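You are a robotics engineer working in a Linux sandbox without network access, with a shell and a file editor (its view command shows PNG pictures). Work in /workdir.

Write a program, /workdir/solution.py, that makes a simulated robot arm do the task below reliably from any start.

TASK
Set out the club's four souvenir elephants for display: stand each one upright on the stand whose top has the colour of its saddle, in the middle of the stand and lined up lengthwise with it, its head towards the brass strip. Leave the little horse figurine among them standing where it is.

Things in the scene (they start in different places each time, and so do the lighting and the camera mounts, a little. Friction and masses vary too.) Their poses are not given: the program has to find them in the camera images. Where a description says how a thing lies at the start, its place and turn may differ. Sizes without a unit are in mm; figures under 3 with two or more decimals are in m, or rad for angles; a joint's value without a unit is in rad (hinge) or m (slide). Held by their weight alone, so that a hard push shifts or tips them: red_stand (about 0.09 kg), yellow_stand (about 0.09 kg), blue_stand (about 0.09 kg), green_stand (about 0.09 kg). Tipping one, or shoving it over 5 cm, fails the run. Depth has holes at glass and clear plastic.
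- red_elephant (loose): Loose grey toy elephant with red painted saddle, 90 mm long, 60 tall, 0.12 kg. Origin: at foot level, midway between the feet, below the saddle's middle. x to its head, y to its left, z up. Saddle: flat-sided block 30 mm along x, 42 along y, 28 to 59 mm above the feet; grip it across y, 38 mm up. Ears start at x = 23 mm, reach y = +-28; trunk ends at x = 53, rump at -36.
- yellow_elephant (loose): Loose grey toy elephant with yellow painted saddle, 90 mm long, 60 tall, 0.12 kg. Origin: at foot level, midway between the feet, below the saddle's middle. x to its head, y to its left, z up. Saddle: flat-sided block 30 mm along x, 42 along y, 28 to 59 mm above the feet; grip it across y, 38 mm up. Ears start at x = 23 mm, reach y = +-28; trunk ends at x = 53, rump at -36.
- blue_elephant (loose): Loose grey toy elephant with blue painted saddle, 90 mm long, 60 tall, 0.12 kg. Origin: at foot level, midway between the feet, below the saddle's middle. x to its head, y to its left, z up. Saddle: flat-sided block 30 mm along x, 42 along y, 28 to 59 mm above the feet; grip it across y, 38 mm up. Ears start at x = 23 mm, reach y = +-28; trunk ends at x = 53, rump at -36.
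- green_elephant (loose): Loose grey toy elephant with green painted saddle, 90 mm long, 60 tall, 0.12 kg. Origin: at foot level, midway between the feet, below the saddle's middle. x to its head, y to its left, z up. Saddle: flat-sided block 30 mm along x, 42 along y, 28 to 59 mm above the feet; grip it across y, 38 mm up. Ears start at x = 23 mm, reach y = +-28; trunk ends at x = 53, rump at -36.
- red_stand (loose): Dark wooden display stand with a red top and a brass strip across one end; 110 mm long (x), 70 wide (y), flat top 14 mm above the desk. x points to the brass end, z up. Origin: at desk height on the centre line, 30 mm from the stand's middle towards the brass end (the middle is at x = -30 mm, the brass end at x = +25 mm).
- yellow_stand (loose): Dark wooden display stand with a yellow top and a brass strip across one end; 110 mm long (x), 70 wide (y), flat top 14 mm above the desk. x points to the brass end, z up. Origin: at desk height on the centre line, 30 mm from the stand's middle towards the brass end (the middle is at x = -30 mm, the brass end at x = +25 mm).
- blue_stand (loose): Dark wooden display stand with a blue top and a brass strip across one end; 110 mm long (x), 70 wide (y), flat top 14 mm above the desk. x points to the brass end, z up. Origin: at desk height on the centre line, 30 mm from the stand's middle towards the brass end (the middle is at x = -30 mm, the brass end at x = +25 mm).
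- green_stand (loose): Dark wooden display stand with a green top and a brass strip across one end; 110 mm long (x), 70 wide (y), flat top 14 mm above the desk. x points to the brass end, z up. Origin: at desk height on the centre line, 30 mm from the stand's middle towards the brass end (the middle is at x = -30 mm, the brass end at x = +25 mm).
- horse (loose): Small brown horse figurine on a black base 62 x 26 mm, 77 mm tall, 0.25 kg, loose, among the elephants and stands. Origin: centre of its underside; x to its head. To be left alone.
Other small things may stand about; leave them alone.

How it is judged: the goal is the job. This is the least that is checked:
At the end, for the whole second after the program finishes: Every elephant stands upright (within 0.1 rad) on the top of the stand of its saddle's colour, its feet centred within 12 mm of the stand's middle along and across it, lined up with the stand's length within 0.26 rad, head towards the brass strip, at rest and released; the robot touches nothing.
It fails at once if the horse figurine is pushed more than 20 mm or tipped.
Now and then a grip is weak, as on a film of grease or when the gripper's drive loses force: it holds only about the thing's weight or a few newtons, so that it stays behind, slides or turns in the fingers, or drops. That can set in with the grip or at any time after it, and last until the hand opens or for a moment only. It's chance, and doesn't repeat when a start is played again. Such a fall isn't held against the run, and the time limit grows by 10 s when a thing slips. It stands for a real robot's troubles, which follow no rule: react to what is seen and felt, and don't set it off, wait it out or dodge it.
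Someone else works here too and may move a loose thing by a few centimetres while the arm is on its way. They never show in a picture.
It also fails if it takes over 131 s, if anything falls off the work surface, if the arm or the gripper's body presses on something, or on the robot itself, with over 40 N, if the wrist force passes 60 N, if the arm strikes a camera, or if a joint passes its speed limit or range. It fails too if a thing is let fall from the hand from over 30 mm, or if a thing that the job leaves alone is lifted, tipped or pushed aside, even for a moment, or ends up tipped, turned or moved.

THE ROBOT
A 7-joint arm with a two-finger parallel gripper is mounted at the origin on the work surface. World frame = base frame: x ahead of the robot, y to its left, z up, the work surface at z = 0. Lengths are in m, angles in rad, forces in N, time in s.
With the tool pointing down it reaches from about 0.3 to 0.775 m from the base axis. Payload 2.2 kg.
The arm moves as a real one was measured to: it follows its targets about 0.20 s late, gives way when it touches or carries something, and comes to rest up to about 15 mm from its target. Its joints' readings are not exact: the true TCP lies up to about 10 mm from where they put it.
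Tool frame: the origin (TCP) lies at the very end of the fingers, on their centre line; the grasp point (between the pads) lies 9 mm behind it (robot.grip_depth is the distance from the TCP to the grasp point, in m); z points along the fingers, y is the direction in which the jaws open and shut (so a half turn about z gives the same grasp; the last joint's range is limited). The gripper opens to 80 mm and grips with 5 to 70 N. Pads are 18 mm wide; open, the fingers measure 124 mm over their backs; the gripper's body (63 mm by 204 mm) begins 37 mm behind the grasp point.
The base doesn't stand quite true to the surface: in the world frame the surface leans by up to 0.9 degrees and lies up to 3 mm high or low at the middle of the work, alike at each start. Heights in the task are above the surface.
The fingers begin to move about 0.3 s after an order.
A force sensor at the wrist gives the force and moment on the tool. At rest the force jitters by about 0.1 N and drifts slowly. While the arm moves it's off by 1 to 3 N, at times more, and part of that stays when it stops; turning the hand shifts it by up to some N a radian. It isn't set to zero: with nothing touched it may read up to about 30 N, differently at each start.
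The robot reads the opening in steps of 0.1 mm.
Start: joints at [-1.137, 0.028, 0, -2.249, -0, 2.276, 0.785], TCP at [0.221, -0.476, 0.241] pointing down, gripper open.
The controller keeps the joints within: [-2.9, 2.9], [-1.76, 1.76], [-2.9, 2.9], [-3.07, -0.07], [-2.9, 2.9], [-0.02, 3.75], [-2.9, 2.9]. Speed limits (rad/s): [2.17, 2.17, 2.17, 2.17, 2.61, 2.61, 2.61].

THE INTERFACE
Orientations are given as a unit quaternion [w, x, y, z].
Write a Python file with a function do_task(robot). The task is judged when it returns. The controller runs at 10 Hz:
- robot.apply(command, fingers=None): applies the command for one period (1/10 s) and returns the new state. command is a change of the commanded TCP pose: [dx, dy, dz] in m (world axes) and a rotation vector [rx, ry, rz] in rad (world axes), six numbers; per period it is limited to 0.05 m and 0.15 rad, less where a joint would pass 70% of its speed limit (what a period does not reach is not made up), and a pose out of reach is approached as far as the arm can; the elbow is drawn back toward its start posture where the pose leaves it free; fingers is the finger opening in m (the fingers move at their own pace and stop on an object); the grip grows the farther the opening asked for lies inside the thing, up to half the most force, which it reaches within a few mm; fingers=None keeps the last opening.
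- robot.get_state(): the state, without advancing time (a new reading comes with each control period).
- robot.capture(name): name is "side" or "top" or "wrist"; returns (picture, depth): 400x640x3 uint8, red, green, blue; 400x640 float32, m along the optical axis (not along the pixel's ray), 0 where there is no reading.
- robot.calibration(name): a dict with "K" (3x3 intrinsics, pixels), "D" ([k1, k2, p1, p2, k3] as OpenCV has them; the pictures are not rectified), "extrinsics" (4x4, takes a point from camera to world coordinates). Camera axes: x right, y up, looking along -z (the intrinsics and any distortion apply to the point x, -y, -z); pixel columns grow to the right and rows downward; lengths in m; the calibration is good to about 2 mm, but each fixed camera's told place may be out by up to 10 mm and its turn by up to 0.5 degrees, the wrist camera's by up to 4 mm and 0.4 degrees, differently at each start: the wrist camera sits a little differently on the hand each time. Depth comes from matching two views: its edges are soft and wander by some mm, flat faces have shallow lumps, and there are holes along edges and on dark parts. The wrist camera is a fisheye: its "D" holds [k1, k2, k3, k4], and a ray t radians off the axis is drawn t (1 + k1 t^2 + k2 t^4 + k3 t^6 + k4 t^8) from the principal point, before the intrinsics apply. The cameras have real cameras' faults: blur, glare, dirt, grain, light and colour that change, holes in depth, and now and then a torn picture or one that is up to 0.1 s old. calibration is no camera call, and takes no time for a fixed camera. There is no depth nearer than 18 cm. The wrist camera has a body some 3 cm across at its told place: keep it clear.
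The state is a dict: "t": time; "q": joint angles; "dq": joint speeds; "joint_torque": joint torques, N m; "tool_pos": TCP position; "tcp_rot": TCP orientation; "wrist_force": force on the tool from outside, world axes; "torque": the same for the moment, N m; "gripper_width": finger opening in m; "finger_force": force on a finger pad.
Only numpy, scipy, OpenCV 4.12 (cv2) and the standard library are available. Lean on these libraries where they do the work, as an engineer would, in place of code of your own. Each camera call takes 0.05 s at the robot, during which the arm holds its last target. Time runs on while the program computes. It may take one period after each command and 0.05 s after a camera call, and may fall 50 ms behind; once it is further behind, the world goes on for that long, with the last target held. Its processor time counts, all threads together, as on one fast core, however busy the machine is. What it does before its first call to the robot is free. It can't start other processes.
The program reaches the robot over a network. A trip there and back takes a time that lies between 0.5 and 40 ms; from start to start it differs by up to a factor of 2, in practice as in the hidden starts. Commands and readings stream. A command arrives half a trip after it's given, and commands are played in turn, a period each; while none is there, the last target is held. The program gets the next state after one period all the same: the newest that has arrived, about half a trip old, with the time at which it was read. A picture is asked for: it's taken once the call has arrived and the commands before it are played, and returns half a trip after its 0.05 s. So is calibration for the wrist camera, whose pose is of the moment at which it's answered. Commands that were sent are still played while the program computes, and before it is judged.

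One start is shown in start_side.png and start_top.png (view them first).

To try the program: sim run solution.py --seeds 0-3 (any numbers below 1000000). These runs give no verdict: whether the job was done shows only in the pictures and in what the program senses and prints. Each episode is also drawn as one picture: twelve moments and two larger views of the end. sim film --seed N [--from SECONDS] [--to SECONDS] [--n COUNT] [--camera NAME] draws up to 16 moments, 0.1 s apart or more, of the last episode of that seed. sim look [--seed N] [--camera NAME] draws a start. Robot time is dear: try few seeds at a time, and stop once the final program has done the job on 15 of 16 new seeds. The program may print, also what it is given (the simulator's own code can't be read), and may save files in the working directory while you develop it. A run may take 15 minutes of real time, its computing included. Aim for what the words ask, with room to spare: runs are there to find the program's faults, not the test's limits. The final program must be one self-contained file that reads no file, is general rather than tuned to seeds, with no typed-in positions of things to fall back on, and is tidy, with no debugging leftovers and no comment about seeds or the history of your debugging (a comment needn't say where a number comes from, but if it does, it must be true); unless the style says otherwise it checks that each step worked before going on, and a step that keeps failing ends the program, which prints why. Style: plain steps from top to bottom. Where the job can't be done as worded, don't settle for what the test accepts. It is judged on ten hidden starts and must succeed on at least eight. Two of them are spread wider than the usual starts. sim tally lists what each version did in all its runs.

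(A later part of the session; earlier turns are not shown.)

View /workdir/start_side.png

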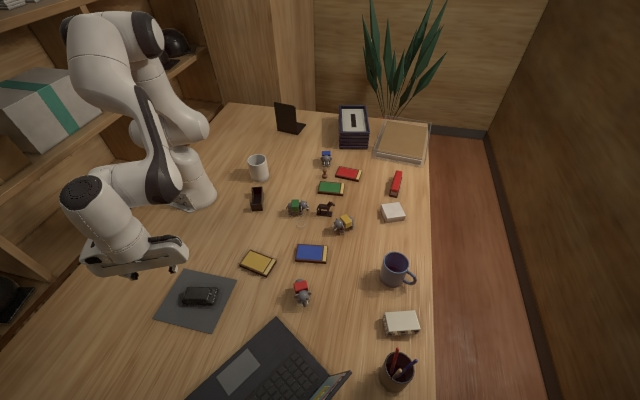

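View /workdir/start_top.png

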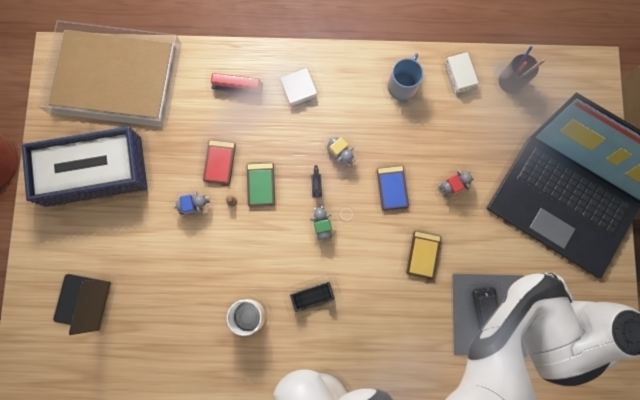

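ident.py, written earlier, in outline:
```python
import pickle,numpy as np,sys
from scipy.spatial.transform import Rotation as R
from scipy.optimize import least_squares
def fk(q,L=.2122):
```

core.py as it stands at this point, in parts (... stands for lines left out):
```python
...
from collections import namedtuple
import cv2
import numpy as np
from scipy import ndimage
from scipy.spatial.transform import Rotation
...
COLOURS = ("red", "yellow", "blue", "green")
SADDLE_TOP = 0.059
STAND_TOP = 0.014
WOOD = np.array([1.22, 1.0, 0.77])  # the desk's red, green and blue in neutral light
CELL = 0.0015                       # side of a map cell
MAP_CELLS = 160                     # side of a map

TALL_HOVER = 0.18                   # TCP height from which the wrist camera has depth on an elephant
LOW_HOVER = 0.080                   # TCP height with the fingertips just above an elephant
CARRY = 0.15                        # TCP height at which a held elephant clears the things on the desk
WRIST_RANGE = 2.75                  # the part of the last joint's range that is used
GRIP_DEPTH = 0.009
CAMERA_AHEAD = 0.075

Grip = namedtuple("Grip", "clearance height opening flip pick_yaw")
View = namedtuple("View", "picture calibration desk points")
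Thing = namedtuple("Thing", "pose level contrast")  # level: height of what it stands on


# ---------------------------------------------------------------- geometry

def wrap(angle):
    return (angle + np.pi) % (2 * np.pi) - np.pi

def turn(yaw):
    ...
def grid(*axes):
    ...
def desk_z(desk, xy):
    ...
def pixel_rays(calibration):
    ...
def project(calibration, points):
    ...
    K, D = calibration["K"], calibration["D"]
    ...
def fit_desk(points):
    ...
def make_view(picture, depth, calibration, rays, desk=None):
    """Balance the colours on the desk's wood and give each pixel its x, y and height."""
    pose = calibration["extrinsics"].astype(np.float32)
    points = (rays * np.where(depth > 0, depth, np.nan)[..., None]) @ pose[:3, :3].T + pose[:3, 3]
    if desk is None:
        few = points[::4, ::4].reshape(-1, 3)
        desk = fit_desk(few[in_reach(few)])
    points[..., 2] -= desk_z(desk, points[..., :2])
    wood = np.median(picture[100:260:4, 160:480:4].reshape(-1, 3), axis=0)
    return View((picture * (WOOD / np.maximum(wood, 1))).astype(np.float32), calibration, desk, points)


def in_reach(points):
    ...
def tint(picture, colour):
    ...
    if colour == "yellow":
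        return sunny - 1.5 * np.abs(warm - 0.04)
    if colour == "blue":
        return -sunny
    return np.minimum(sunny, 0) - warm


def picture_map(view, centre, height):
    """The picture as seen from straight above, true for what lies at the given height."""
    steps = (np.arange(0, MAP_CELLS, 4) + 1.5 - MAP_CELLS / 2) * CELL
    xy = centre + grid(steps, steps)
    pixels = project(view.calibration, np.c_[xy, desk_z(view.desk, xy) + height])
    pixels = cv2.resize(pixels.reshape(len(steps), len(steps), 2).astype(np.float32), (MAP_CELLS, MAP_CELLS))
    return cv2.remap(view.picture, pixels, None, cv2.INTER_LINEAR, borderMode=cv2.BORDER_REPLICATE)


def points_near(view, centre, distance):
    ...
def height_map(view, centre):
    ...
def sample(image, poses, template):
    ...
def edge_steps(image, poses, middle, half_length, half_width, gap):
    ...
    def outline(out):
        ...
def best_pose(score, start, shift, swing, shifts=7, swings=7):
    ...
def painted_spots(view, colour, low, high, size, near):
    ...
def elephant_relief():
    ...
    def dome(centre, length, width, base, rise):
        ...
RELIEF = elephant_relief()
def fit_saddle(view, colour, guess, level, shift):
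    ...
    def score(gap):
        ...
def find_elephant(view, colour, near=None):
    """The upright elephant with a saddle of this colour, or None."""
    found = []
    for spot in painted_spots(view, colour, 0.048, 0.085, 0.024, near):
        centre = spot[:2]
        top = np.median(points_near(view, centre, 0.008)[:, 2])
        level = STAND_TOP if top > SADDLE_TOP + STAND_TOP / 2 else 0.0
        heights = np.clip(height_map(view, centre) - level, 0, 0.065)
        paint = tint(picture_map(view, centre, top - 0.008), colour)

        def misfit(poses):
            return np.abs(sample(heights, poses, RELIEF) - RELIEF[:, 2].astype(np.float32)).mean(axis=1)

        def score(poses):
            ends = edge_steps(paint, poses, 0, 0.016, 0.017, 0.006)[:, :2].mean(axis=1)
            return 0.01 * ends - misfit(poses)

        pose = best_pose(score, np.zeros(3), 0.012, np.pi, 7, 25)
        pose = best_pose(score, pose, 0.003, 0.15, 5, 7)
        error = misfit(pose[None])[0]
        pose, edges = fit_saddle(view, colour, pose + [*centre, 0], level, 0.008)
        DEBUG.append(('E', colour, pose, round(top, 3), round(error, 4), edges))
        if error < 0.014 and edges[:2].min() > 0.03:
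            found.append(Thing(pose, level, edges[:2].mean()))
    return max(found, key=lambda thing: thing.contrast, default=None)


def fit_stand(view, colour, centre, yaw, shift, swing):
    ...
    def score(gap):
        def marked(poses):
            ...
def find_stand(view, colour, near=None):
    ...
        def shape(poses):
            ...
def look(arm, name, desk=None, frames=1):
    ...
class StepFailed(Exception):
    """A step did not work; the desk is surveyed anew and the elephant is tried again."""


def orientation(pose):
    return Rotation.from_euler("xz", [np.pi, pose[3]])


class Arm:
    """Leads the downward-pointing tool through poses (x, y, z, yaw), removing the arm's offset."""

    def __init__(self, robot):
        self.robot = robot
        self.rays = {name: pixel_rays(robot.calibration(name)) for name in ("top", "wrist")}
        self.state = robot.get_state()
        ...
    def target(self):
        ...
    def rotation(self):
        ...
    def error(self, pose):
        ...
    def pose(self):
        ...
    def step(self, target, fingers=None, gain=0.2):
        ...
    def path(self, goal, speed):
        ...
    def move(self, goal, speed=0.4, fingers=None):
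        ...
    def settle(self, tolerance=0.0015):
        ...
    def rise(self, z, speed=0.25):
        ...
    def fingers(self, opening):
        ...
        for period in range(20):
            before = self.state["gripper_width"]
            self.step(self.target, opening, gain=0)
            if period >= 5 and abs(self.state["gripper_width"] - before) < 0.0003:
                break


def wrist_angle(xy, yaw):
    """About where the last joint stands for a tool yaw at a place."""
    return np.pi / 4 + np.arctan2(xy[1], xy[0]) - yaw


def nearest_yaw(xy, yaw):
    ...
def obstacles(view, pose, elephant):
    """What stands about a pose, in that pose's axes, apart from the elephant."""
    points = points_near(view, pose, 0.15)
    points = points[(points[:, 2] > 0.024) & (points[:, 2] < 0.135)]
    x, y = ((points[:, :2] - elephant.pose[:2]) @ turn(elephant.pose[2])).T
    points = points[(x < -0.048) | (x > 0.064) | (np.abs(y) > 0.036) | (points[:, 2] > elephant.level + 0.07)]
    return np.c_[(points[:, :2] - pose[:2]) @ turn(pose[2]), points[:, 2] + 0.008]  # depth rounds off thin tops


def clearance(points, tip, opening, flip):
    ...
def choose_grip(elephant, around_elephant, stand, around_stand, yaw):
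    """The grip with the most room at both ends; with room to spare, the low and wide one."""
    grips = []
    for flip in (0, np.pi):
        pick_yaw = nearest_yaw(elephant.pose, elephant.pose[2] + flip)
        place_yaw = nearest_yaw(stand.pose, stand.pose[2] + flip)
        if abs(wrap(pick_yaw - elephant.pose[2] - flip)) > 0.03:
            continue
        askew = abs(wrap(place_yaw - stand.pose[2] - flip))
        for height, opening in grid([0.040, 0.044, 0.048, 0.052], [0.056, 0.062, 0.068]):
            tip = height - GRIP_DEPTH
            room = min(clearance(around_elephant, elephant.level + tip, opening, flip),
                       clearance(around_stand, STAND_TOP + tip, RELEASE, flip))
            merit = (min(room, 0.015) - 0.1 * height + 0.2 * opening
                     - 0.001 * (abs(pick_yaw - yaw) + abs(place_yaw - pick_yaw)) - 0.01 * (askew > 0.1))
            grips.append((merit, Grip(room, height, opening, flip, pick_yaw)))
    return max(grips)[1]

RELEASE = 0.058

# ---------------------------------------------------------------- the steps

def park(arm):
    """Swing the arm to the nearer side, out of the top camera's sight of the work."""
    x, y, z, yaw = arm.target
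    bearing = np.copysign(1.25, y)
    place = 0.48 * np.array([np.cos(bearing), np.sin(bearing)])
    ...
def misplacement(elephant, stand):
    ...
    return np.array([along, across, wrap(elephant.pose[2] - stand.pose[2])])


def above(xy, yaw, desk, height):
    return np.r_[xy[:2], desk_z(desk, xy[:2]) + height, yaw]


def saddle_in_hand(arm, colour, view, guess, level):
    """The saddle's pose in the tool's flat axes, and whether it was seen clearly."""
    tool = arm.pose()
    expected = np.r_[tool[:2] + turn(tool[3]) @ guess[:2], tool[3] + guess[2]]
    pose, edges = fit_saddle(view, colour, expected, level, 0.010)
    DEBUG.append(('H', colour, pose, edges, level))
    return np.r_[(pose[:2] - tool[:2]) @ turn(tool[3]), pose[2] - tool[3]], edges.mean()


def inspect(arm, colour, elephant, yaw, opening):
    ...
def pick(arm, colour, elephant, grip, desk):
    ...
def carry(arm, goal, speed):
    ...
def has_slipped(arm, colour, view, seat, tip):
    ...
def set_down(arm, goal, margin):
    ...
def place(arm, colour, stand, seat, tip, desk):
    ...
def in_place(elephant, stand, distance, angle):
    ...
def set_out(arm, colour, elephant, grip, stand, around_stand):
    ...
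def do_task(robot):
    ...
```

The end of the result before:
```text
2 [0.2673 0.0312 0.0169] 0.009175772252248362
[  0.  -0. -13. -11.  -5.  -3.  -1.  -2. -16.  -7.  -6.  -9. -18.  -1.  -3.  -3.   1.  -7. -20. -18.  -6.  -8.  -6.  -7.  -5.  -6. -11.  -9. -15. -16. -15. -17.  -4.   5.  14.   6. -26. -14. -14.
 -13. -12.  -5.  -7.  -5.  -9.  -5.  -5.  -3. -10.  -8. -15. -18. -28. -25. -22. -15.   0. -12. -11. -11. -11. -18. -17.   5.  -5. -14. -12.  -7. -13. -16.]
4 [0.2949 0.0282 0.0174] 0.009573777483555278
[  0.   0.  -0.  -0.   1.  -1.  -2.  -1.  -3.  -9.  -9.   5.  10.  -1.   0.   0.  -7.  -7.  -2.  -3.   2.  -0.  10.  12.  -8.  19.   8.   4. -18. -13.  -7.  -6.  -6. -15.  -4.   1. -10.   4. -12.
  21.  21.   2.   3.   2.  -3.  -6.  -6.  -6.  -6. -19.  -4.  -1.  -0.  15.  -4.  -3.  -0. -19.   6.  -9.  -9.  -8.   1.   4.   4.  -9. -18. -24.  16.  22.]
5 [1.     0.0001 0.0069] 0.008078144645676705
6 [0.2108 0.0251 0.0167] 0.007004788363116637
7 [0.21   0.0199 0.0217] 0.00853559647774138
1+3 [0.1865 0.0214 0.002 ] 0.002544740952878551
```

```bash
cd /workdir; sed -i 's/L=.2122/L=.2192/' ident.py; cat > plant.py <<'E'
from ident import *
Kq=np.diag([40,30,50,25,35,25,10.]);Kqd=np.diag([4,6,5,5,3,2,1.]);Kx=np.diag([750,750,750,15,15,15.]);Kxd=np.diag([37,37,37,2,2,2.])
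class Plant:
    def __init__(s,q,par):
        s.q=q.copy();s.v=np.zeros(7);s.qc=q.copy();s.u=q.copy();s.par=par;s.p,s.r,_=fk(q);s.t=0
    def get_state(s):
        p,r,_=fk(s.q);return dict(t=s.t,q=s.q.copy(),tool_pos=p,tcp_rot=r.as_quat(scalar_first=True),wrist_force=np.zeros(3),gripper_width=.042)
    def calibration(s,n): return dict(K=np.eye(3),D=np.zeros(5))
    def apply(s,c,fingers=None):
        s.p=s.p+c[:3];s.r=R.from_rotvec(c[3:])*s.r;q=s.qc.copy()
        for _ in range(2):
            a,b,J=fk(q);q=q+np.linalg.pinv(J)@np.r_[s.p-a,(s.r*b.inv()).as_rotvec()]
        return s.run(q)
    def run(s,q,dur=.1):
        f=s.par[:7];mt,md,kx,kd,lag=s.par[7:12];J=fk(s.q)[2]
        K=Kq+kx*J.T@Kx@J;D=kd*(Kqd+J.T@Kxd@J);M=md*np.diag([1,1,1,.5,.15,.15,.15])+mt*J[:3].T@J[:3]
        dt=.0125;A=np.linalg.inv(M+dt*D);dA=np.diag(A)
        fr=np.zeros(7)
        for i in range(int(round(dur/dt))):
            s.u+=((s.qc+(q-s.qc)*min(1,(i+1)/8))-s.u)*dt/(dt+lag)
            v=A@(M@s.v+dt*(K@(s.u-s.q)+fr))
            for _ in range(2):
              for j in range(7):
                n=min(max(fr[j]-v[j]/(dA[j]*dt),-f[j]),f[j]);v+=A[:,j]*dt*(n-fr[j]);fr[j]=n
            s.v=v;s.q=s.q+v*dt
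        s.qc=q;s.t+=dur;return s.get_state()
if __name__=='__main__':
    (t,qc,q,dq),L=load('367b6d_0');N=330
    def res(p):
        P=Plant(q[0],p);o=[]
        for i in range(N):
            if i and t[i]-t[i-1]>.11: P.run(P.qc,t[i]-t[i-1]-.1)
            st=P.apply(L[i][0]);o.append(np.r_[st['tool_pos']-L[i][2]['tool_pos'],.1*(R.from_quat(st['tcp_rot'],scalar_first=True)*R.from_quat(L[i][2]['tcp_rot'],scalar_first=True).inv()).as_rotvec()])
        return np.array(o)
    p0=np.array([1,1.5,1,1.5,.6,.5,.5,4,.5,1,1,.03])
    r=least_squares(lambda p:np.diff(res(p)[::4],axis=0).ravel()*1000,p0,x_scale=p0,diff_step=.03,bounds=(1e-3,20),max_nfev=14)
    print(r.x,r.fun.std());print((res(r.x)[::8]*1000).round(1));np.save('par.npy',r.x)
E
time OMP_NUM_THREADS=1 python3 plant.py
```

```text
[0.2308 1.5747 0.2448 1.2234 0.38   0.5777 0.1296 7.3048 0.7527 0.676  1.0978 0.1166] 1.0276853771031642
[[ 0.  -0.   0.  -0.  -0.   0. ]
 [ 0.2 -0.1  1.1 -0.2 -0.1 -0.3]
 [-1.6 -1.7  3.5 -0.3 -0.3 -5.3]
 [-1.  -2.8  4.  -0.9 -0.2 -5.3]
 [-1.8 -2.9  4.2 -2.1 -0.  -0.3]
 [-1.7 -2.3  2.9 -2.3  0.2  1.8]
 [-1.2 -1.3  4.1 -2.   0.4 -0.3]
 [-0.1 -0.9  4.8 -1.1 -0.4 -0.8]
 [-0.4  1.2  2.6  0.2 -0.3 -1.3]
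 [-0.4 -0.9  3.6  0.2 -0.5 -0. ]
 [-0.4 -0.4  4.4  0.1 -0.8 -0.5]
 [-0.6 -0.   4.2  0.1 -0.7 -0.4]
 [ 0.3  1.5  7.1  1.2 -0.8  0.1]
 [-0.2  1.3  4.8  1.5 -0.5  0.3]
 [-0.1  1.4  4.9  1.7 -0.4  0.3]
 [ 1.7  4.   7.6 -0.2 -0.9  3.7]
 [ 1.4  2.3  7.2 -0.7 -1.2  2.3]
 [ 0.7  2.7  7.   0.8 -1.6 -1.2]
 [ 2.2  2.7  6.9  0.1 -2.2 -1.4]
 [ 1.6 -0.7  5.5  0.3 -1.2 -1.1]
 [-0.  -1.6  6.7 -0.  -0.5 -0.7]
 [-0.7 -3.1  5.  -0.1 -0.1 -0.8]
 [-1.1 -2.8  4.4 -0.1  0.6 -0.8]
 [-1.6 -2.1  1.7 -0.3  0.4 -0.8]
 [-1.8 -1.3  4.2 -0.8  0.9 -0.6]
 [-3.8 -0.7  0.6 -1.9  1.2 -1.4]
 [-2.3 -1.1  4.1 -2.   0.6 -1.2]
 [-5.8  0.3  3.2  0.3  2.1 -3.3]
 [-1.7 -0.4  0.8 -1.6  0.8 -0.7]
 [-0.2 -0.9  0.8 -0.8  0.2  1.7]
 [-1.1  0.2  3.5 -1.6 -0.7 -0.3]
 [-2.2  1.   4.4 -0.5 -0.7 -0.8]
 [-2.3  2.4  4.   0.1 -0.6 -1.3]
 [-0.6  2.5  4.3  0.3 -0.5 -1.9]
 [-0.9  2.5  4.5  0.5 -0.3 -1.8]
 [-0.9  2.5  4.2  0.7 -0.3 -1.8]
 [-0.6  2.6  4.8  0.9 -0.3 -1.6]
 [-3.2  3.5  4.1  2.2  1.1 -0.5]
 [-2.   2.7  3.6  2.   1.1  0.2]
 [-3.   6.3  4.3  3.9  1.8  1.2]
 [-0.9 -0.5  1.9  0.   0.8  1.8]
 [ 2.5 -1.9  2.7 -0.7 -0.1 -0.6]]

real	1m38.568s
user	1m38.373s
sys	0m0.128s
```

```bash
cd /workdir; cat > tune.py <<'E'
from plant import *
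import core as S,itertools,multiprocessing as mp
S.pixel_rays=lambda c:None
par=np.load('par.npy')
class A(S.Arm):
    def step(s,target,fingers=None,gain=1):
        ki,kp,pc,ramp=s.g
        lagging=np.array([0.2,0.25,0.35,0.2])@s.targets
        pace=np.abs((s.targets[-1]-s.targets[0])*[1,1,1,.15]).max()
        e=np.clip(s.error(lagging),-.02,.02)/(1+(pace/pc)**2)
        off=ki*e+kp*(e-s.e);s.e=e
        ch=np.r_[target[:3]-s.target[:3],(S.orientation(target)*S.orientation(s.target).inv()).as_rotvec()]
        s.targets=s.targets[1:]+[np.array(target,float)];s.state=s.robot.apply(ch+off);s.h.append(s.state['tool_pos']-target[:3])
    def path(self, goal, speed):
        ends = [np.array([np.hypot(x, y), np.arctan2(y, x), z, yaw]) for x, y, z, yaw in (self.target, goal)]
        out, swing, rise, spin = change = ends[1] - ends[0]
        length = np.linalg.norm([out, swing * max(ends[0][0], ends[1][0]), rise])
        seconds = max(length / speed, abs(spin) / 1.35, abs(spin - swing) / 1.6)
        pace = np.convolve(np.ones(int(np.ceil(seconds * 10 + 0.01))), np.hanning(self.g[3]+2)[1:-1])
        radius, bearing, z, yaw = (ends[0] + np.outer(np.cumsum(pace) / pace.sum(), change)).T
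        return np.c_[radius * np.cos(bearing), radius * np.sin(bearing), z, yaw]
    def hold(s,n):
        for _ in range(n): s.step(s.target)
def run(g,par=par,verbose=False):
    a=A(Plant(np.array([-1.137,.028,0,-2.249,0,2.276,.785]),par));a.g=g;a.e=np.zeros(6);a.h=[];o=[]
    for (x,y,w),(X,Y) in (((.45,-.3,1.6),(.63,-.29)),((.52,.1,.7),(.43,-.06)),((.68,.2,-1),(.35,.25)),((.4,0,2),(.65,.05))):
        a.move(np.array([x+.01,y-.01,.18,w]),.5);a.hold(3)
        a.move(np.array([x,y,.085,w]),.15);a.hold(3);lo=a.h[-1][2];n=len(a.h)
        a.move(np.array([x+.002,y,.035,w]),.07);a.hold(4);H=np.array(a.h[n+5:]);g1=np.linalg.norm(H[:,:2],axis=1).max();g2=np.linalg.norm(H[-1,:2]);g3=H[:,2].min();g4=H[-1,2]
        a.hold(7);n=len(a.h);a.move(np.array([x+.002,y,.15,w]),.15);up=np.linalg.norm(np.array(a.h[n:n+7])[:,:2],axis=1).max()
        a.move(np.array([X-.075,Y,.15,0]),.3);a.hold(3);a.move(np.array([X,Y,.15,0]),.2);a.move(np.array([X,Y,.06,0]),.12)
        for i in range(8): a.step(a.target-[0,0,.002,0])
        o.append([lo,g1,g2,g3,g4,up,np.linalg.norm(a.h[-1][:2])]);a.move(np.array([X,Y,.19,0]),.25);a.hold(3)
    if verbose: print(np.array(a.h[-12:])*1000)
    return np.abs(o).max(0)*1000,np.abs(o).mean(0)*1000
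if __name__=='__main__':
    G=[(.2,0,.02,4)]+list(itertools.product((.2,.35,.5),(0,.6,1.2,1.8),(.03,.08),(6,)))
    with mp.Pool(4) as p:
        for g,r in zip(G,p.map(run,G)): print(g,r[0].round(1),r[1].round(1))
E
time OMP_NUM_THREADS=1 python3 tune.py
```

```text
(0.2, 0, 0.02, 4) [ 5.5  6.9  4.9  4.8  4.8 11.6  3.2] [2.9 4.1 2.6 3.4 3.2 9.4 2.1]
(0.2, 0, 0.03, 6) [ 7.6  8.1  5.2  4.8  4.5 10.   3.8] [5.8 5.3 2.8 3.2 2.9 7.7 2.5]
(0.2, 0, 0.08, 6) [10.2  7.6  2.4  6.5  6.3  9.3  1.2] [8.9 4.9 2.2 4.9 3.9 7.6 0.9]
(0.2, 0.6, 0.03, 6) [5.9 6.9 2.3 2.9 2.7 8.3 0.9] [4.  5.7 1.6 2.2 1.6 6.4 0.5]
(0.2, 0.6, 0.08, 6) [6.8 6.4 3.1 3.6 2.7 8.4 0.9] [4.8 5.4 2.1 2.1 1.5 6.  0.8]
(0.2, 1.2, 0.03, 6) [4.8 7.9 3.1 1.2 1.2 9.3 5.4] [2.7 6.5 1.7 0.5 0.5 8.  3.1]
(0.2, 1.2, 0.08, 6) [ 2.6 26.6 23.8  3.1  3.1 29.1 30. ] [ 0.8 15.5  9.9  2.7  2.7 20.  13.2]
(0.2, 1.8, 0.03, 6) [ 3.6 39.2 39.2  7.4  7.4 54.9 23.9] [ 2.2 26.9 26.9  5.6  5.6 42.3 12.5]
(0.2, 1.8, 0.08, 6) [15.2 53.7 49.6 38.4 40.7 60.3 55.2] [ 6.9 48.7 34.6 28.1 26.3 51.6 43. ]
(0.35, 0, 0.03, 6) [9.5 9.9 4.  9.1 8.2 6.  3.1] [7.8 7.5 3.5 6.9 5.7 4.7 1.7]
(0.35, 0, 0.08, 6) [15.6 11.   7.9 11.2  9.5  4.6  6.1] [12.6  9.5  5.1  9.1  5.7  3.6  3.5]
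(0.35, 0.6, 0.03, 6) [7.1 7.6 5.6 5.2 3.7 5.6 2.4] [5.1 6.5 4.2 4.  2.8 4.3 1.1]
(0.35, 0.6, 0.08, 6) [7.2 7.3 6.3 7.6 5.2 4.7 3.3] [4.5 6.7 5.  5.  2.9 3.8 2.4]
(0.35, 1.2, 0.03, 6) [ 4.8 13.9  5.3  3.2  2.9 29.7 11.2] [ 3.2 10.   4.4  2.5  1.4 18.3  5.9]
(0.35, 1.2, 0.08, 6) [ 5.5 37.4 34.5  4.8  4.8 46.7 37.8] [ 2.5 33.4 18.4  3.4  2.  37.7 31.6]
(0.35, 1.8, 0.03, 6) [ 2.6 52.9 52.9 10.1 10.1 65.5 38.8] [ 1.7 45.3 43.1  6.   6.  53.3 23.9]
(0.35, 1.8, 0.08, 6) [38.1 62.5 60.1 39.8 29.8 65.1 52.7] [21.3 54.4 43.  32.8 16.8 57.3 43.5]
(0.5, 0, 0.03, 6) [10.9 13.6 13.6 12.4  6.9 13.3  7.8] [ 9.  10.9 10.4  9.2  3.4  8.8  4. ]
(0.5, 0, 0.08, 6) [13.5 22.1 20.3 19.1 13.3 17.7  8.5] [11.5 19.7 18.1 13.1  6.3 14.   7.1]
(0.5, 0.6, 0.03, 6) [ 6.6 10.1  7.   8.6  6.9  5.7  3.8] [4.8 8.4 5.1 6.2 4.7 4.9 2. ]
(0.5, 0.6, 0.08, 6) [ 3.1 25.4 16.1 10.9  7.  25.2 20.5] [ 2.2 15.9 10.4  7.7  3.5 17.1 13.7]
(0.5, 1.2, 0.03, 6) [ 3.3 34.8 25.5  8.   2.6 47.2 25.7] [ 2.4 25.5 18.3  4.9  1.4 40.  14.5]
(0.5, 1.2, 0.08, 6) [19.7 52.9 41.9 30.5 26.  54.2 45.5] [ 7.3 43.9 24.1 17.3 13.4 46.7 34.2]
(0.5, 1.8, 0.03, 6) [ 2.9 54.5 53.   7.6  7.6 71.9 52.8] [ 2.  49.9 32.4  4.6  4.1 60.8 41.2]
(0.5, 1.8, 0.08, 6) [35.  70.  61.  44.5 36.7 72.3 57.3] [17.  59.7 53.9 38.1 23.8 63.2 44.1]

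real	0m8.465s
user	0m28.982s
sys	0m0.181s
```

```bash
cd /workdir; cat > tune2.py <<'E'
from tune import *
import tune
from scipy.optimize import differential_evolution
class B(A):
    sg=np.zeros(7);ff=np.zeros(6)
    def step(s,target,fingers=None,gain=1):
        ki,kp,pc,ramp,b2,b4,b6,b1,eps=s.g
        lagging=np.array([0.2,0.25,0.35,0.2])@s.targets
        pace=np.abs((s.targets[-1]-s.targets[0])*[1,1,1,.15]).max()
        e=np.clip(s.error(lagging),-.02,.02)/(1+(pace/pc)**2)
        off=ki*e+kp*(e-s.e);s.e=e
        ch=np.r_[target[:3]-s.target[:3],(S.orientation(target)*S.orientation(s.target).inv()).as_rotvec()]
        J=fk(s.state['q'])[2]
        s.sg=np.clip(s.sg+np.linalg.pinv(J)@ch/eps,-1,1);ff=J@(s.sg*[b1,b2,b1,b4,0,b6,.012]);off+=ff-s.ff;s.ff=ff
        s.targets=s.targets[1:]+[np.array(target,float)];s.state=s.robot.apply(ch+off);s.h.append(s.state['tool_pos']-target[:3])
tune.A=B
p2=par.copy();p2[:7]*=1.3
p3=par.copy();p3[:7]*=.75;p3[-1]+=.03
def g(x): return (x[0],x[1],x[2],6,*x[3:])
def cost(x): return sum((np.array([.3,2,1,.5,.5,1.5,1])*(r[0]+r[1])).sum() for r in (run(g(x),p) for p in (p2,p3)))
if __name__=='__main__':
    r=differential_evolution(cost,[(.05,.35),(0,.8),(.01,.08),(0,.03),(0,.03),(0,.03),(0,.008),(.001,.015)],popsize=3,maxiter=14,workers=4,updating='deferred',polish=False,seed=0)
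    print(r.x,r.fun)
    for p in (par,p2,p3): print(*[x.round(1) for x in run(g(r.x),p)])
E
time OMP_NUM_THREADS=1 python3 tune2.py
```

```text
[0.1164 0.5542 0.0114 0.0068 0.0049 0.0156 0.0045 0.007 ] 54.78381220707595
[3.8 3.4 1.2 1.4 1.9 2.3 1. ] [2.9 2.8 0.6 0.7 0.9 1.2 0.8]
[3.5 4.5 1.9 1.6 1.9 2.5 1.3] [2.  3.5 1.  1.1 1.2 1.5 0.8]
[4.3 2.8 1.5 1.4 1.4 1.6 1.5] [3.6 2.1 1.1 0.7 0.7 1.1 0.9]

real	4m9.120s
user	16m13.663s
sys	0m0.187s
```

```bash
cd /workdir; python3 - <<'E'
s=open('core.py').read()
# --- perception tweaks
s=s.replace('''    points = (rays * np.where(depth > 0''','''    depth = cv2.medianBlur(depth.astype(np.float32), 3)
    points = (rays * np.where(depth > 0''')
s=s.replace('''def picture_map(''','''def main_colour(picture, pose, template):
    """The colour that shows most under a template's points."""
    return max(COLOURS, key=lambda colour: np.median(sample(tint(picture, colour), pose[None], template)))


def picture_map(''')
s=s.replace('''        paint = tint(picture_map(view, centre, top - 0.008), colour)
''','''        picture = picture_map(view, centre, top - 0.008)
        paint = tint(picture, colour)
''')
s=s.replace('''        error = misfit(pose[None])[0]
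''','''        error = misfit(pose[None])[0]
        if main_colour(picture, pose, grid([-0.008, 0, 0.008], [-0.012, 0, 0.012])) != colour:
            continue
''')
a=s.index("class Arm:"); b=s.index("def wrist_angle")
s=s[:a]+'''def jacobian(state):
    """How the TCP moves and turns with each joint."""
    frame, columns = np.eye(4), []
    for (a, d, twist), angle in zip(LINKS, state["q"]):
        link = np.eye(4)
        link[:3, :3] = Rotation.from_euler("XZ", [twist, angle]).as_matrix()
        link[:3, 3] = a, -d * np.sin(twist), d * np.cos(twist)
        frame = frame @ link
        columns.append(np.r_[np.cross(frame[:3, 2], state["tool_pos"] - frame[:3, 3]), frame[:3, 2]])
    return np.transpose(columns)


class Arm:
    """Leads the downward-pointing tool through poses (x, y, z, yaw), making up for the joints' friction."""

    def __init__(self, robot):
        self.robot = robot
        self.rays = {name: pixel_rays(robot.calibration(name)) for name in ("top", "wrist")}
        self.state = robot.get_state()
        x, y, z = self.state["tool_pos"]
        ahead = self.rotation().apply([1, 0, 0])
        self.targets = [np.array([x, y, z, np.arctan2(ahead[1], ahead[0])])] * 4
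        self.directions = np.zeros(7)
        self.lead = np.zeros(6)

    @property
    def target(self):
        return self.targets[-1].copy()

    def rotation(self):
        return Rotation.from_quat(self.state["tcp_rot"], scalar_first=True)

    def error(self, pose):
        return np.r_[pose[:3] - self.state["tool_pos"], (orientation(pose) * self.rotation().inv()).as_rotvec()]

    def pose(self):
        """The measured pose."""
        return self.target - self.error(self.target)[[0, 1, 2, 5]]

    def step(self, target, fingers=None, correct=True):
        """One period towards the target. Each joint is led by its slack, and a PI loop removes the rest."""
        change = np.r_[target[:3] - self.target[:3], (orientation(target) * orientation(self.target).inv()).as_rotvec()]
        command = change.copy()
        if correct:
            pace = np.abs((self.targets[-1] - self.targets[0])[:4] * [1, 1, 1, 0.15]).max()
            error = self.error(np.array([0.2, 0.25, 0.35, 0.2]) @ self.targets)  # against the path as it lags
            error = np.clip(error, -0.02, 0.02) / (1 + (pace / 0.014) ** 2)
            joints = jacobian(self.state)
            self.directions = np.clip(self.directions + np.linalg.pinv(joints) @ change / 0.007, -1, 1)
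            lead = joints @ (self.directions * SLACK) + 0.55 * error
            command += lead - self.lead + 0.15 * error
            self.lead = lead
        self.targets = self.targets[1:] + [np.array(target, float)]
        self.state = self.robot.apply(command, fingers)

    def path(self, goal, speed):
        """Poses that swing smoothly about the base to the goal."""
        ends = [np.array([np.hypot(x, y), np.arctan2(y, x), z, yaw]) for x, y, z, yaw in (self.target, goal)]
        out, swing, rise, spin = change = ends[1] - ends[0]
        length = np.linalg.norm([out, swing * max(ends[0][0], ends[1][0]), rise])
        seconds = max(length / speed, abs(spin) / 1.35, abs(spin - swing) / 1.6)
        pace = np.convolve(np.ones(int(seconds * 10) + 1), np.hanning(8)[1:-1])
        radius, bearing, z, yaw = (ends[0] + np.outer(np.cumsum(pace) / pace.sum(), change)).T
        return np.c_[radius * np.cos(bearing), radius * np.sin(bearing), z, yaw]

    def move(self, goal, speed, fingers=None):
        for target in self.path(goal, speed):
            self.step(target, fingers)

    def settle(self, tolerance=0.02):
        """Wait until the tool is still and near its target."""
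        for _ in range(10):
            before = self.pose()
            self.step(self.target)
            if (np.abs((self.pose() - before) * [1, 1, 1, 0.1]).max() < 0.0012
                    and np.linalg.norm((self.pose() - self.target) * [1, 1, 1, 0.08]) < tolerance):
                break

    def rise(self, z):
        if self.target[2] < z:
            self.move(np.r_[self.target[:2], z, self.target[3]], 0.2)

    def fingers(self, opening):
        """Give the fingers an order and wait until they have come to rest."""
        for period in range(20):
            before = self.state["gripper_width"]
            self.step(self.target, opening, correct=False)
            if period >= 5 and abs(self.state["gripper_width"] - before) < 0.001:
                break


'''+s[b:]
s=s.replace("\nRELEASE = 0.058\n","").replace("CAMERA_AHEAD = 0.075\n","""CAMERA_AHEAD = 0.075
RELEASE = 0.058
LINKS = [(0, 0.333, 0), (0, 0, -np.pi / 2), (0, 0.316, np.pi / 2), (0.0825, 0, np.pi / 2),
         (-0.0825, 0.384, -np.pi / 2), (0, 0, np.pi / 2), (0.088, 0, np.pi / 2)]  # modified DH: a, d, twist
SLACK = np.array([0.004, 0.007, 0.004, 0.005, 0, 0.015, 0.012])  # how far each joint trails its target
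""")
s=s.replace("points[:, 2] + 0.008]  # depth rounds off thin tops","points[:, 2] + np.clip(0.078 - points[:, 2], 0, 0.009)]  # depth rounds off thin tops")
s=s.replace("[0.040, 0.044, 0.048, 0.052]","[0.042, 0.046, 0.050, 0.054]")
s=s[:s.index("def saddle_in_hand")]+'''def inspect(arm, colour, xy, yaw):
    """Measure the elephant from above with the wrist camera, following it if it has been moved."""
    for _ in range(3):
        if np.linalg.norm(xy - arm.target[:2]) > 0.01:
            arm.rise(0.13)
        arm.move(np.r_[xy, TALL_HOVER, yaw], 0.5 if arm.target[2] > 0.12 else 0.2)
        arm.settle()
        view = look(arm, "wrist")
        elephant = find_elephant(view, colour, xy)
        if elephant is None or np.linalg.norm(elephant.pose[:2] - xy) < 0.045:
            break
        xy = elephant.pose[:2]
    return view, elephant


def pick(arm, colour, elephant, grip, desk):
    """Grip the saddle. Returns the elephant's flat pose in the tool's axes and the TCP's height over its feet."""
    if grip.clearance < -0.004:
        raise StepFailed("there is no room for the hand")

    # Look again with the fingertips just above it.
    arm.move(above(elephant.pose, grip.pick_yaw, desk, elephant.level + LOW_HOVER), 0.17, grip.opening)
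    arm.settle()
    pose, edges = fit_saddle(look(arm, "wrist", desk), colour, elephant.pose, elephant.level, 0.010)
    LOG('low', pose - elephant.pose, edges, arm.pose() - arm.target)
    if np.linalg.norm(pose[:2] - elephant.pose[:2]) > 0.008 or edges.mean() < 0.05:
        raise StepFailed("it is no longer where it was measured")

    # Lower the fingers around the saddle, stopping if they meet anything.
    yaw = grip.pick_yaw + (pose[2] - elephant.pose[2]) / 2
    unloaded = arm.state["wrist_force"]
    for target in arm.path(above(pose, yaw, desk, elephant.level + grip.height - GRIP_DEPTH), 0.08):
        arm.step(target)
        if np.linalg.norm(arm.state["wrist_force"] - unloaded) > 6:
            raise StepFailed("the hand met something on the way down")
    arm.settle(0.003)

    # Closing centres and aligns the saddle between the pads.
    arm.fingers(0.0)
    if abs(arm.state["gripper_width"] - 0.042) > 0.004:
        raise StepFailed("the fingers did not close on the saddle")
    tool = arm.pose()
    seat = np.r_[((pose[:2] - tool[:2]) @ turn(tool[3]))[0], 0, grip.flip]
    LOG('seat', seat, tool - arm.target, arm.state["gripper_width"], arm.state["finger_force"])
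    return seat, tool[2] - desk_z(desk, pose[:2]) - elephant.level


def saddle_in_hand(arm, colour, view, seat, tip):
    """Where the held saddle appears, in the tool's flat axes."""
    tool = arm.pose()
    level = tool[2] - desk_z(view.desk, tool[:2]) - tip
    pose, edges = fit_saddle(view, colour, np.r_[tool[:2] + turn(tool[3]) @ seat[:2], tool[3] + seat[2]], level, 0.010)
    DEBUG.append(('H', colour, pose, edges, level))
    LOG('held', (pose[:2] - tool[:2]) @ turn(tool[3]), edges, arm.state["gripper_width"], arm.state["finger_force"])
    return (pose[:2] - tool[:2]) @ turn(tool[3])


def carry(arm, goal, speed):
    for target in arm.path(goal, speed):
        arm.step(target)
        if arm.state["gripper_width"] < 0.030:
            raise StepFailed("it slipped out of the fingers")


def set_down(arm, goal, margin):
    """Lower the elephant until its feet are felt to touch, and let go."""
    carry(arm, goal + [0, 0, margin, 0], 0.14)
    arm.settle(0.004)
    unloaded = arm.state["wrist_force"][2]
    while arm.state["wrist_force"][2] - unloaded < 2.0 and arm.pose()[2] > goal[2] - 0.008 and arm.target[2] > goal[2] - 0.02:
        arm.step(arm.target - [0, 0, 0.002, 0])
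    LOG('touch', arm.pose() - goal, arm.state["wrist_force"][2] - unloaded)
    arm.step(np.r_[arm.target[:2], arm.pose()[2] - 0.002, arm.target[3]], RELEASE, correct=False)
    arm.fingers(RELEASE)


def place(arm, colour, stand, seat, tip, desk):
    """Carry the gripped elephant to its stand and set it down in the middle."""
    start = arm.target
    gripped = saddle_in_hand(arm, colour, look(arm, "wrist", desk), seat, tip)
    seat = np.r_[seat[0], gripped[1], seat[2]]
    carry(arm, above(start, start[3], desk, CARRY), 0.15)

    # Look at the stand past the held elephant.
    yaw = nearest_yaw(stand.pose, stand.pose[2] - seat[2])
    lookout = stand.pose[:2] - turn(yaw) @ [CAMERA_AHEAD, 0]
    carry(arm, above(lookout, nearest_yaw(lookout, yaw), desk, CARRY), 0.3)
    arm.settle()
    view = look(arm, "wrist")
    slid = np.linalg.norm(saddle_in_hand(arm, colour, view, seat, tip) - gripped) > 0.004
    seen = find_stand(view, colour, stand.pose)
    LOG('stand', seen and seen.pose - stand.pose, slid)
    if seen is None:
        carry(arm, above(start, start[3], desk, CARRY), 0.3)
        set_down(arm, start, 0.03)
        raise StepFailed("the wrist camera does not see its stand")

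    yaw = nearest_yaw(seen.pose, seen.pose[2] - seat[2])
    goal = above(seen.pose[:2] - turn(yaw) @ seat[:2], yaw, view.desk, STAND_TOP + tip)
    carry(arm, np.r_[goal[:2], arm.target[2], yaw], 0.2)
    set_down(arm, goal, 0.03 if slid else 0.008)


def in_place(elephant, stand, distance, angle):
    if elephant.level: LOG('off', misplacement(elephant, stand))
    return elephant.level > 0 and (np.abs(misplacement(elephant, stand)) < [distance, distance, angle]).all()


def set_out(arm, colour, elephant, grip, stand, around_stand):
    """Move one elephant until the wrist camera sees it standing in its place. True if it does."""
    xy, yaw = elephant.pose[:2], grip.pick_yaw
    for _ in range(4):
        view, elephant = inspect(arm, colour, xy, yaw)
        if elephant is None:
            print(f"{colour} elephant: the wrist camera does not see it standing")
            return False
        beneath = find_stand(view, colour, elephant.pose) if elephant.level else None
        if beneath and in_place(elephant, beneath, 0.008, 0.15):
            return True
        grip = choose_grip(elephant, obstacles(view, elephant.pose, elephant), stand, around_stand, yaw)
        LOG('hover', colour, elephant.pose, np.array(grip))
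        if abs(grip.pick_yaw - yaw) > 0.3:
            arm.move(np.r_[arm.target[:3], grip.pick_yaw], 0.5)
        try:
            seat, tip = pick(arm, colour, elephant, grip, view.desk)
            place(arm, colour, stand, seat, tip, view.desk)
        except StepFailed as failure:
            print(f"{colour} elephant: {failure}")
            arm.fingers(grip.opening)
        xy, yaw = arm.target[:2], arm.target[3]
    return False


def do_task(robot):
    arm = Arm(robot)
    confirmed = set()
    for _ in range(6):
        view = look(arm, "top", frames=3)
        jobs, unseen = [], []
        for colour in COLOURS:
            elephant, stand = find_elephant(view, colour), find_stand(view, colour)
            if elephant is None or stand is None:
                unseen.append(colour)
            elif colour not in confirmed or not in_place(elephant, stand, 0.014, 0.4):
                around_stand = obstacles(view, stand.pose, elephant)
                grip = choose_grip(elephant, obstacles(view, elephant.pose, elephant), stand, around_stand, 0)
                jobs.append((colour, elephant, grip, stand, around_stand))
        if not jobs:
            print("Stopped: cannot find", unseen) if unseen else print("All four elephants are on their stands.")
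            return
        for job in sorted(jobs, key=lambda job: -job[2].clearance):
            LOG('job', job[0], job[1].pose, np.array(job[2]))
            confirmed.discard(job[0])
            if not set_out(arm, *job):
                break
            confirmed.add(job[0])
        park(arm)
'''
s=s.replace("TALL_HOVER = 0.18 ","TALL_HOVER = 0.19 ")
open('core.py','w').write(s)
E
cat core.py wrap.py > dev.py; sim run dev.py --seeds 8-9 | cut -c1-170
```

```text
seed 8: ran (89.13 s, 2.66 s of it while the program computed)
  peaks (forces smoothed over 0.04 s; joint_speed as a share of its limit): {'wrist_N': 3.78, 'joint_speed': 0.6}; upsets: ['red_elephant was moved 16 mm at 4.4 s']
  printed:
    0.1 job blue [0.4344 0.0535 3.0098] [ 0.0261  0.042   0.068   3.1416 -0.1318]
    3.4 hover blue [ 0.4445  0.0609 -3.2316] [ 0.0229  0.042   0.068   3.1416 -0.09  ]
    5.3 low [0.0007 0.     0.    ] [0.415  0.5191 0.7739 0.8978] [ 0.001   0.0009 -0.0007 -0.0092]
    7.7 seat [-0.0018  0.      3.1416] [ 0.0018 -0.0002 -0.0022  0.0032] 0.041756 34.89944279193878
    7.7 held [-0.0005  0.0004] [0.7743 0.2978 0.4952 0.5694] 0.041756 34.89944279193878
    12.7 held [0.0015 0.0013] [0.5458 0.453  0.6087 0.5553] 0.041756 34.88766074180603
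    12.7 stand [0.0126 0.0076 0.02  ] False
    16.1 touch [-0.0015 -0.0015  0.0036 -0.0031] 5.382121490253828
    18.3 off [ 0.0029 -0.0034 -0.02  ]
    18.3 job green [ 0.6154 -0.0576  2.3062] [ 0.0223  0.042   0.068   3.1416 -0.8354]
    22.5 hover green [ 0.6289 -0.0533  2.3162] [ 0.0207  0.042   0.068   3.1416 -0.8254]
    24.2 low [0.   0.   0.02] [0.5143 0.4973 0.6843 0.6778] [ 0.0031  0.001  -0.0005 -0.006 ]
    26.4 seat [-0.0014  0.      3.1416] [ 0.0019 -0.0001 -0.0004  0.0069] 0.041756 34.937397837638855
    26.4 held [-0.0021  0.0007] [0.5366 0.3205 0.4717 0.4055] 0.041756 34.937397837638855
    31.9 held [-0.0004  0.0008] [0.5003 0.4253 0.6593 0.5372] 0.041756 34.93505001068115
    31.9 stand [0.0132 0.0049 0.0067] False
    35.1 touch [-0.0024 -0.0004  0.0033 -0.0033] 3.0919844764912483
    37.3 off [ 0.0009 -0.0023 -0.0354]
    37.3 job red [ 0.4984 -0.0765 -3.0316] [0.0045 0.054  0.068  3.1416 0.11  ]
    40.6 hover red [ 0.5182 -0.0598 -3.0216] [-0.0022  0.05    0.056   3.1416  0.12  ]
    42.5 low [0.     0.0017 0.01  ] [0.4454 0.5055 0.3692 0.5674] [0.0005 0.0003 0.0005 0.0037]
    44.9 seat [-0.0015  0.      3.1416] [ 0.0015  0.0002 -0.0012 -0.0021] 0.041756 34.94221329689026
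    44.9 held [-0.0014  0.0007] [0.5791 0.3923 0.4657 0.6251] 0.041756 34.94221329689026
    49.7 held [ 0.0021 -0.0012] [0.6741 0.4999 0.6705 0.612 ] 0.041756 34.93941128253937
    49.7 stand [0.0107 0.0109 0.0267] False
    53.1 touch [-0.0004 -0.0015  0.0032 -0.006 ] 2.690986627746005
    55.3 off [-0.0006 -0.     -0.0033]
    56.9 off [ 0.0073  0.0036 -0.0567]
    56.9 off [ 0.0065  0.0004 -0.01  ]
    56.9 off [0.0068 0.0034 0.0797]
    56.9 job yellow [ 0.6236 -0.1634 -0.9872] [-0.0107  0.042   0.068   3.1416  2.1544]
    61.0 hover yellow [ 0.628  -0.1595 -0.9672] [-0.0107  0.042   0.068   3.1416  2.1744]
    yellow elephant: there is no room for the hand
    62.5 hover yellow [ 0.6282 -0.1599 -0.9672] [-0.0107  0.042   0.068   3.1416  2.1744]
    yellow elephant: there is no room for the hand
    63.9 hover yellow [ 0.6277 -0.1607 -0.9672] [-0.0107  0.042   0.068   3.1416  2.1744]
    yellow elephant: there is no room for the hand
    65.3 hover yellow [ 0.6282 -0.1606 -1.0072] [-0.0107  0.042   0.068   3.1416  2.1344]
    yellow elephant: there is no room for the hand
    68.0 off [ 0.008  -0.0014 -0.063 ]
    68.0 off [0.0073 0.0008 0.01  ]
    68.0 off [0.0077 0.0046 0.0197]
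    68.0 job yellow [ 0.6234 -0.1636 -0.9872] [ 0.1107  0.042   0.068   0.     -0.9872]
    71.8 hover yellow [ 0.6294 -0.1592 -0.9872] [ 0.0294  0.042   0.068   0.     -0.9872]
    73.3 low [0.001 0.001 0.03 ] [0.596  0.4437 0.4859 0.45  ] [-0.0045  0.0032 -0.0049 -0.0018]
    75.5 seat [-0.0007  0.      0.    ] [ 0.002   0.0005  0.0003 -0.003 ] 0.041756 34.95697796344757
    75.5 held [-0.0004  0.001 ] [0.4361 0.3566 0.5332 0.5821] 0.041756 34.95697796344757
    79.4 held [-0.0021  0.0012] [0.3346 0.5168 0.5669 0.531 ] 0.041756 34.996814131736755
    79.4 stand [ 0.0117 -0.0002  0.0267] False
    83.1 touch [ 0.0002  0.0004 -0.0025  0.    ] 5.188536411950084
    85.4 off [-0.0015 -0.0023 -0.007 ]
    86.8 off [ 0.005  -0.0008  0.0237]
    86.8 off [ 0.0033 -0.0055 -0.0954]
    86.8 off [0.0066 0.0003 0.0067]
    86.8 off [0.0076 0.0049 0.0497]
    All four elephants are on their stands.
    rec 9d0838_0
seed 9: ran (101.57 s, 2.81 s of it while the program computed)
  peaks (forces smoothed over 0.04 s; joint_speed as a share of its limit): {'wrist_N': 8.09, 'joint_speed': 0.59}; upsets: ['red_elephant was moved 22 mm at 34.1 s']
  printed:
    0.2 job yellow [ 0.4532 -0.3021  1.6108] [0.0685 0.042  0.068  0.     1.6108]
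    4.1 hover yellow [ 0.4576 -0.3102  1.5908] [0.0426 0.042  0.068  0.     1.5908]
    5.9 low [-0.0007  0.0023  0.01  ] [0.3916 0.353  0.2461 0.3395] [ 0.0016 -0.0014 -0.0012 -0.0004]
    8.1 seat [0.0021 0.     0.    ] [ 0.0011 -0.0021  0.0003  0.0018] 0.041902 34.83911097049713
    8.1 held [ 0.0037 -0.0014] [0.3194 0.2942 0.4617 0.5278] 0.041902 34.83911097049713
    11.6 held [ 0.0017 -0.0016] [0.2308 0.0819 0.384  0.3491] 0.041902 34.82968211174011
    11.6 stand [ 0.0027 -0.0123  0.0133] False
    14.8 touch [0.0015 0.0003 0.     0.0008] 9.549194585457528
    17.0 off [ 0.0018  0.0014 -0.0046]
    17.0 job green [0.5243 0.0994 0.7454] [0.0446 0.042  0.068  0.     0.7454]
    19.3 hover green [0.5266 0.094  0.7654] [0.0116 0.042  0.068  0.     0.7654]
    21.2 low [-0.0013 -0.0003  0.    ] [0.4687 0.482  0.5911 0.5935] [-0.0009 -0.0006  0.0002 -0.006 ]
    23.4 seat [-0.0009  0.      0.    ] [ 0.0017 -0.0005 -0.0005  0.0039] 0.041756 34.964627623558044
    23.4 held [-0.0008 -0.0014] [0.2494 0.4346 0.3831 0.4217] 0.041756 34.964627623558044
    26.6 held [-0.0009 -0.0014] [0.2683 0.5095 0.422  0.4522] 0.041756 34.96764779090881
    26.6 stand [ 0.0031 -0.0087  0.02  ] False
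    30.2 touch [ 0.0001  0.0002 -0.0015  0.0024] 5.9487136139559205
    32.5 off [0.0024 0.0016 0.0233]
    32.5 job red [0.3487 0.3598 0.9354] [0.0425 0.042  0.068  0.     0.9354]
    34.8 hover red [0.3292 0.3511 0.8654] [-0.0036  0.042   0.068   0.      0.8654]
    36.6 low [-0.0023 -0.001   0.01  ] [0.3875 0.3305 0.3738 0.3915] [ 0.0021  0.0018 -0.0043  0.0002]
    39.1 seat [0. 0. 0.] [ 0.0006 -0.0006  0.0008  0.0033] 0.041756 34.99830901622772
    39.1 held [-0.0001 -0.0014] [0.359  0.1651 0.3531 0.4003] 0.041756 34.99830901622772
    red elephant: it slipped out of the fingers
    42.4 hover red [0.3338 0.3463 0.8854] [0.0176 0.042  0.068  0.     0.8854]
    44.0 low [-0.0007  0.001  -0.01  ] [0.4629 0.3617 0.4581 0.4133] [-0.003  -0.0037 -0.0036  0.0002]
    46.3 seat [-0.0018  0.      0.    ] [ 0.0014  0.0012 -0.0009  0.0042] 0.041756 34.97171401977539
    46.3 held [-0.0012 -0.0017] [0.2943 0.2138 0.3115 0.3256] 0.041756 34.97171401977539
    50.2 held [-0.0014 -0.0038] [0.2364 0.4492 0.3586 0.4542] 0.041756 34.968552589416504
    50.2 stand [ 0.0047 -0.0067  0.    ] False
    53.8 touch [ 0.0017  0.0007 -0.0005  0.0007] 2.700130124778987
    56.0 off [0.0021 0.0003 0.0003]
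    56.0 job blue [ 0.6803 -0.091   1.3172] [0.013  0.054  0.068  0.     1.3172]
    58.0 hover blue [ 0.6865 -0.0987  1.279 ] [-0.0008  0.054   0.068   0.      1.279 ]
    59.8 low [-0.0013  0.0023  0.    ] [0.4592 0.6488 0.7907 0.7039] [ 0.0021 -0.0019  0.0009  0.0033]
    blue elephant: the hand met something on the way down
    63.0 hover blue [ 0.6859 -0.0988  1.279 ] [-0.0009  0.054   0.068   0.      1.279 ]
    64.5 low [-0.0007  0.0017 -0.01  ] [0.4196 0.6667 0.8005 0.7087] [-0.0018  0.0001 -0.0063 -0.0084]
    66.5 seat [0.0008 0.     0.    ] [-0.0006 -0.0006  0.0011 -0.0001] 0.041756 34.96381223201752
    66.5 held [ 0.0013 -0.0016] [0.3678 0.7282 0.4644 0.4493] 0.041756 34.96381223201752
    70.9 held [-0.0006 -0.0019] [0.2448 0.8586 0.3314 0.3241] 0.041756 34.95385944843292
    70.9 stand [0.001  0.0008 0.    ] False
    74.2 touch [ 0.0004 -0.     -0.0007  0.0002] 3.5245801210349565
    blue elephant: the wrist camera does not see it standing
    78.0 off [ 0.0055  0.0083 -0.033 ]
    78.0 off [ 0.0053 -0.0079 -0.0646]
    78.0 off [ 0.0048 -0.0069  0.0767]
    78.0 job blue [0.5483 0.3483 0.0518] [0.0147 0.042  0.068  0.     0.0518]
    blue elephant: the wrist camera does not see it standing
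    82.5 off [0.0048 0.0088 0.0003]
    82.5 off [ 0.0054 -0.0071  0.0188]
    82.5 off [ 0.0042 -0.0068  0.0767]
    82.5 job blue [0.5484 0.3478 0.06  ] [0.0151 0.042  0.068  0.     0.06  ]
    blue elephant: the wrist camera does not see it standing
    87.0 off [ 0.0056  0.0086 -0.05  ]
    87.0 off [ 0.0047 -0.0066 -0.1046]
    87.0 off [ 0.0051 -0.0065  0.05  ]
    87.0 job blue [0.5486 0.3477 0.02  ] [0.0154 0.046  0.068  0.     0.02  ]
    blue elephant: the wrist camera does not see it standing
    91.4 off [ 0.0045  0.0078 -0.0246]
    91.4 off [ 0.0056 -0.0064 -0.0112]
    91.4 off [ 0.0051 -0.0066  0.05  ]
    91.4 job blue [0.5485 0.3478 0.05  ] [0.0168 0.042  0.068  0.     0.05  ]
    blue elephant: the wrist camera does not see it standing
    95.8 off [0.005  0.0084 0.0137]
    95.8 off [ 0.0052 -0.0069 -0.0079]
    95.8 off [ 0.0047 -0.0069  0.0737]
    95.8 job blue [0.5486 0.3477 0.06  ] [0.0155 0.046  0.068  0.     0.06  ]
    blue elephant: the wrist camera does not see it standing
    rec 367b6d_1
seed 8 drawn, picture: /workdir/pics/film_19_8.png
seed 9 drawn, picture: /workdir/pics/film_19_9.png
2 run
```

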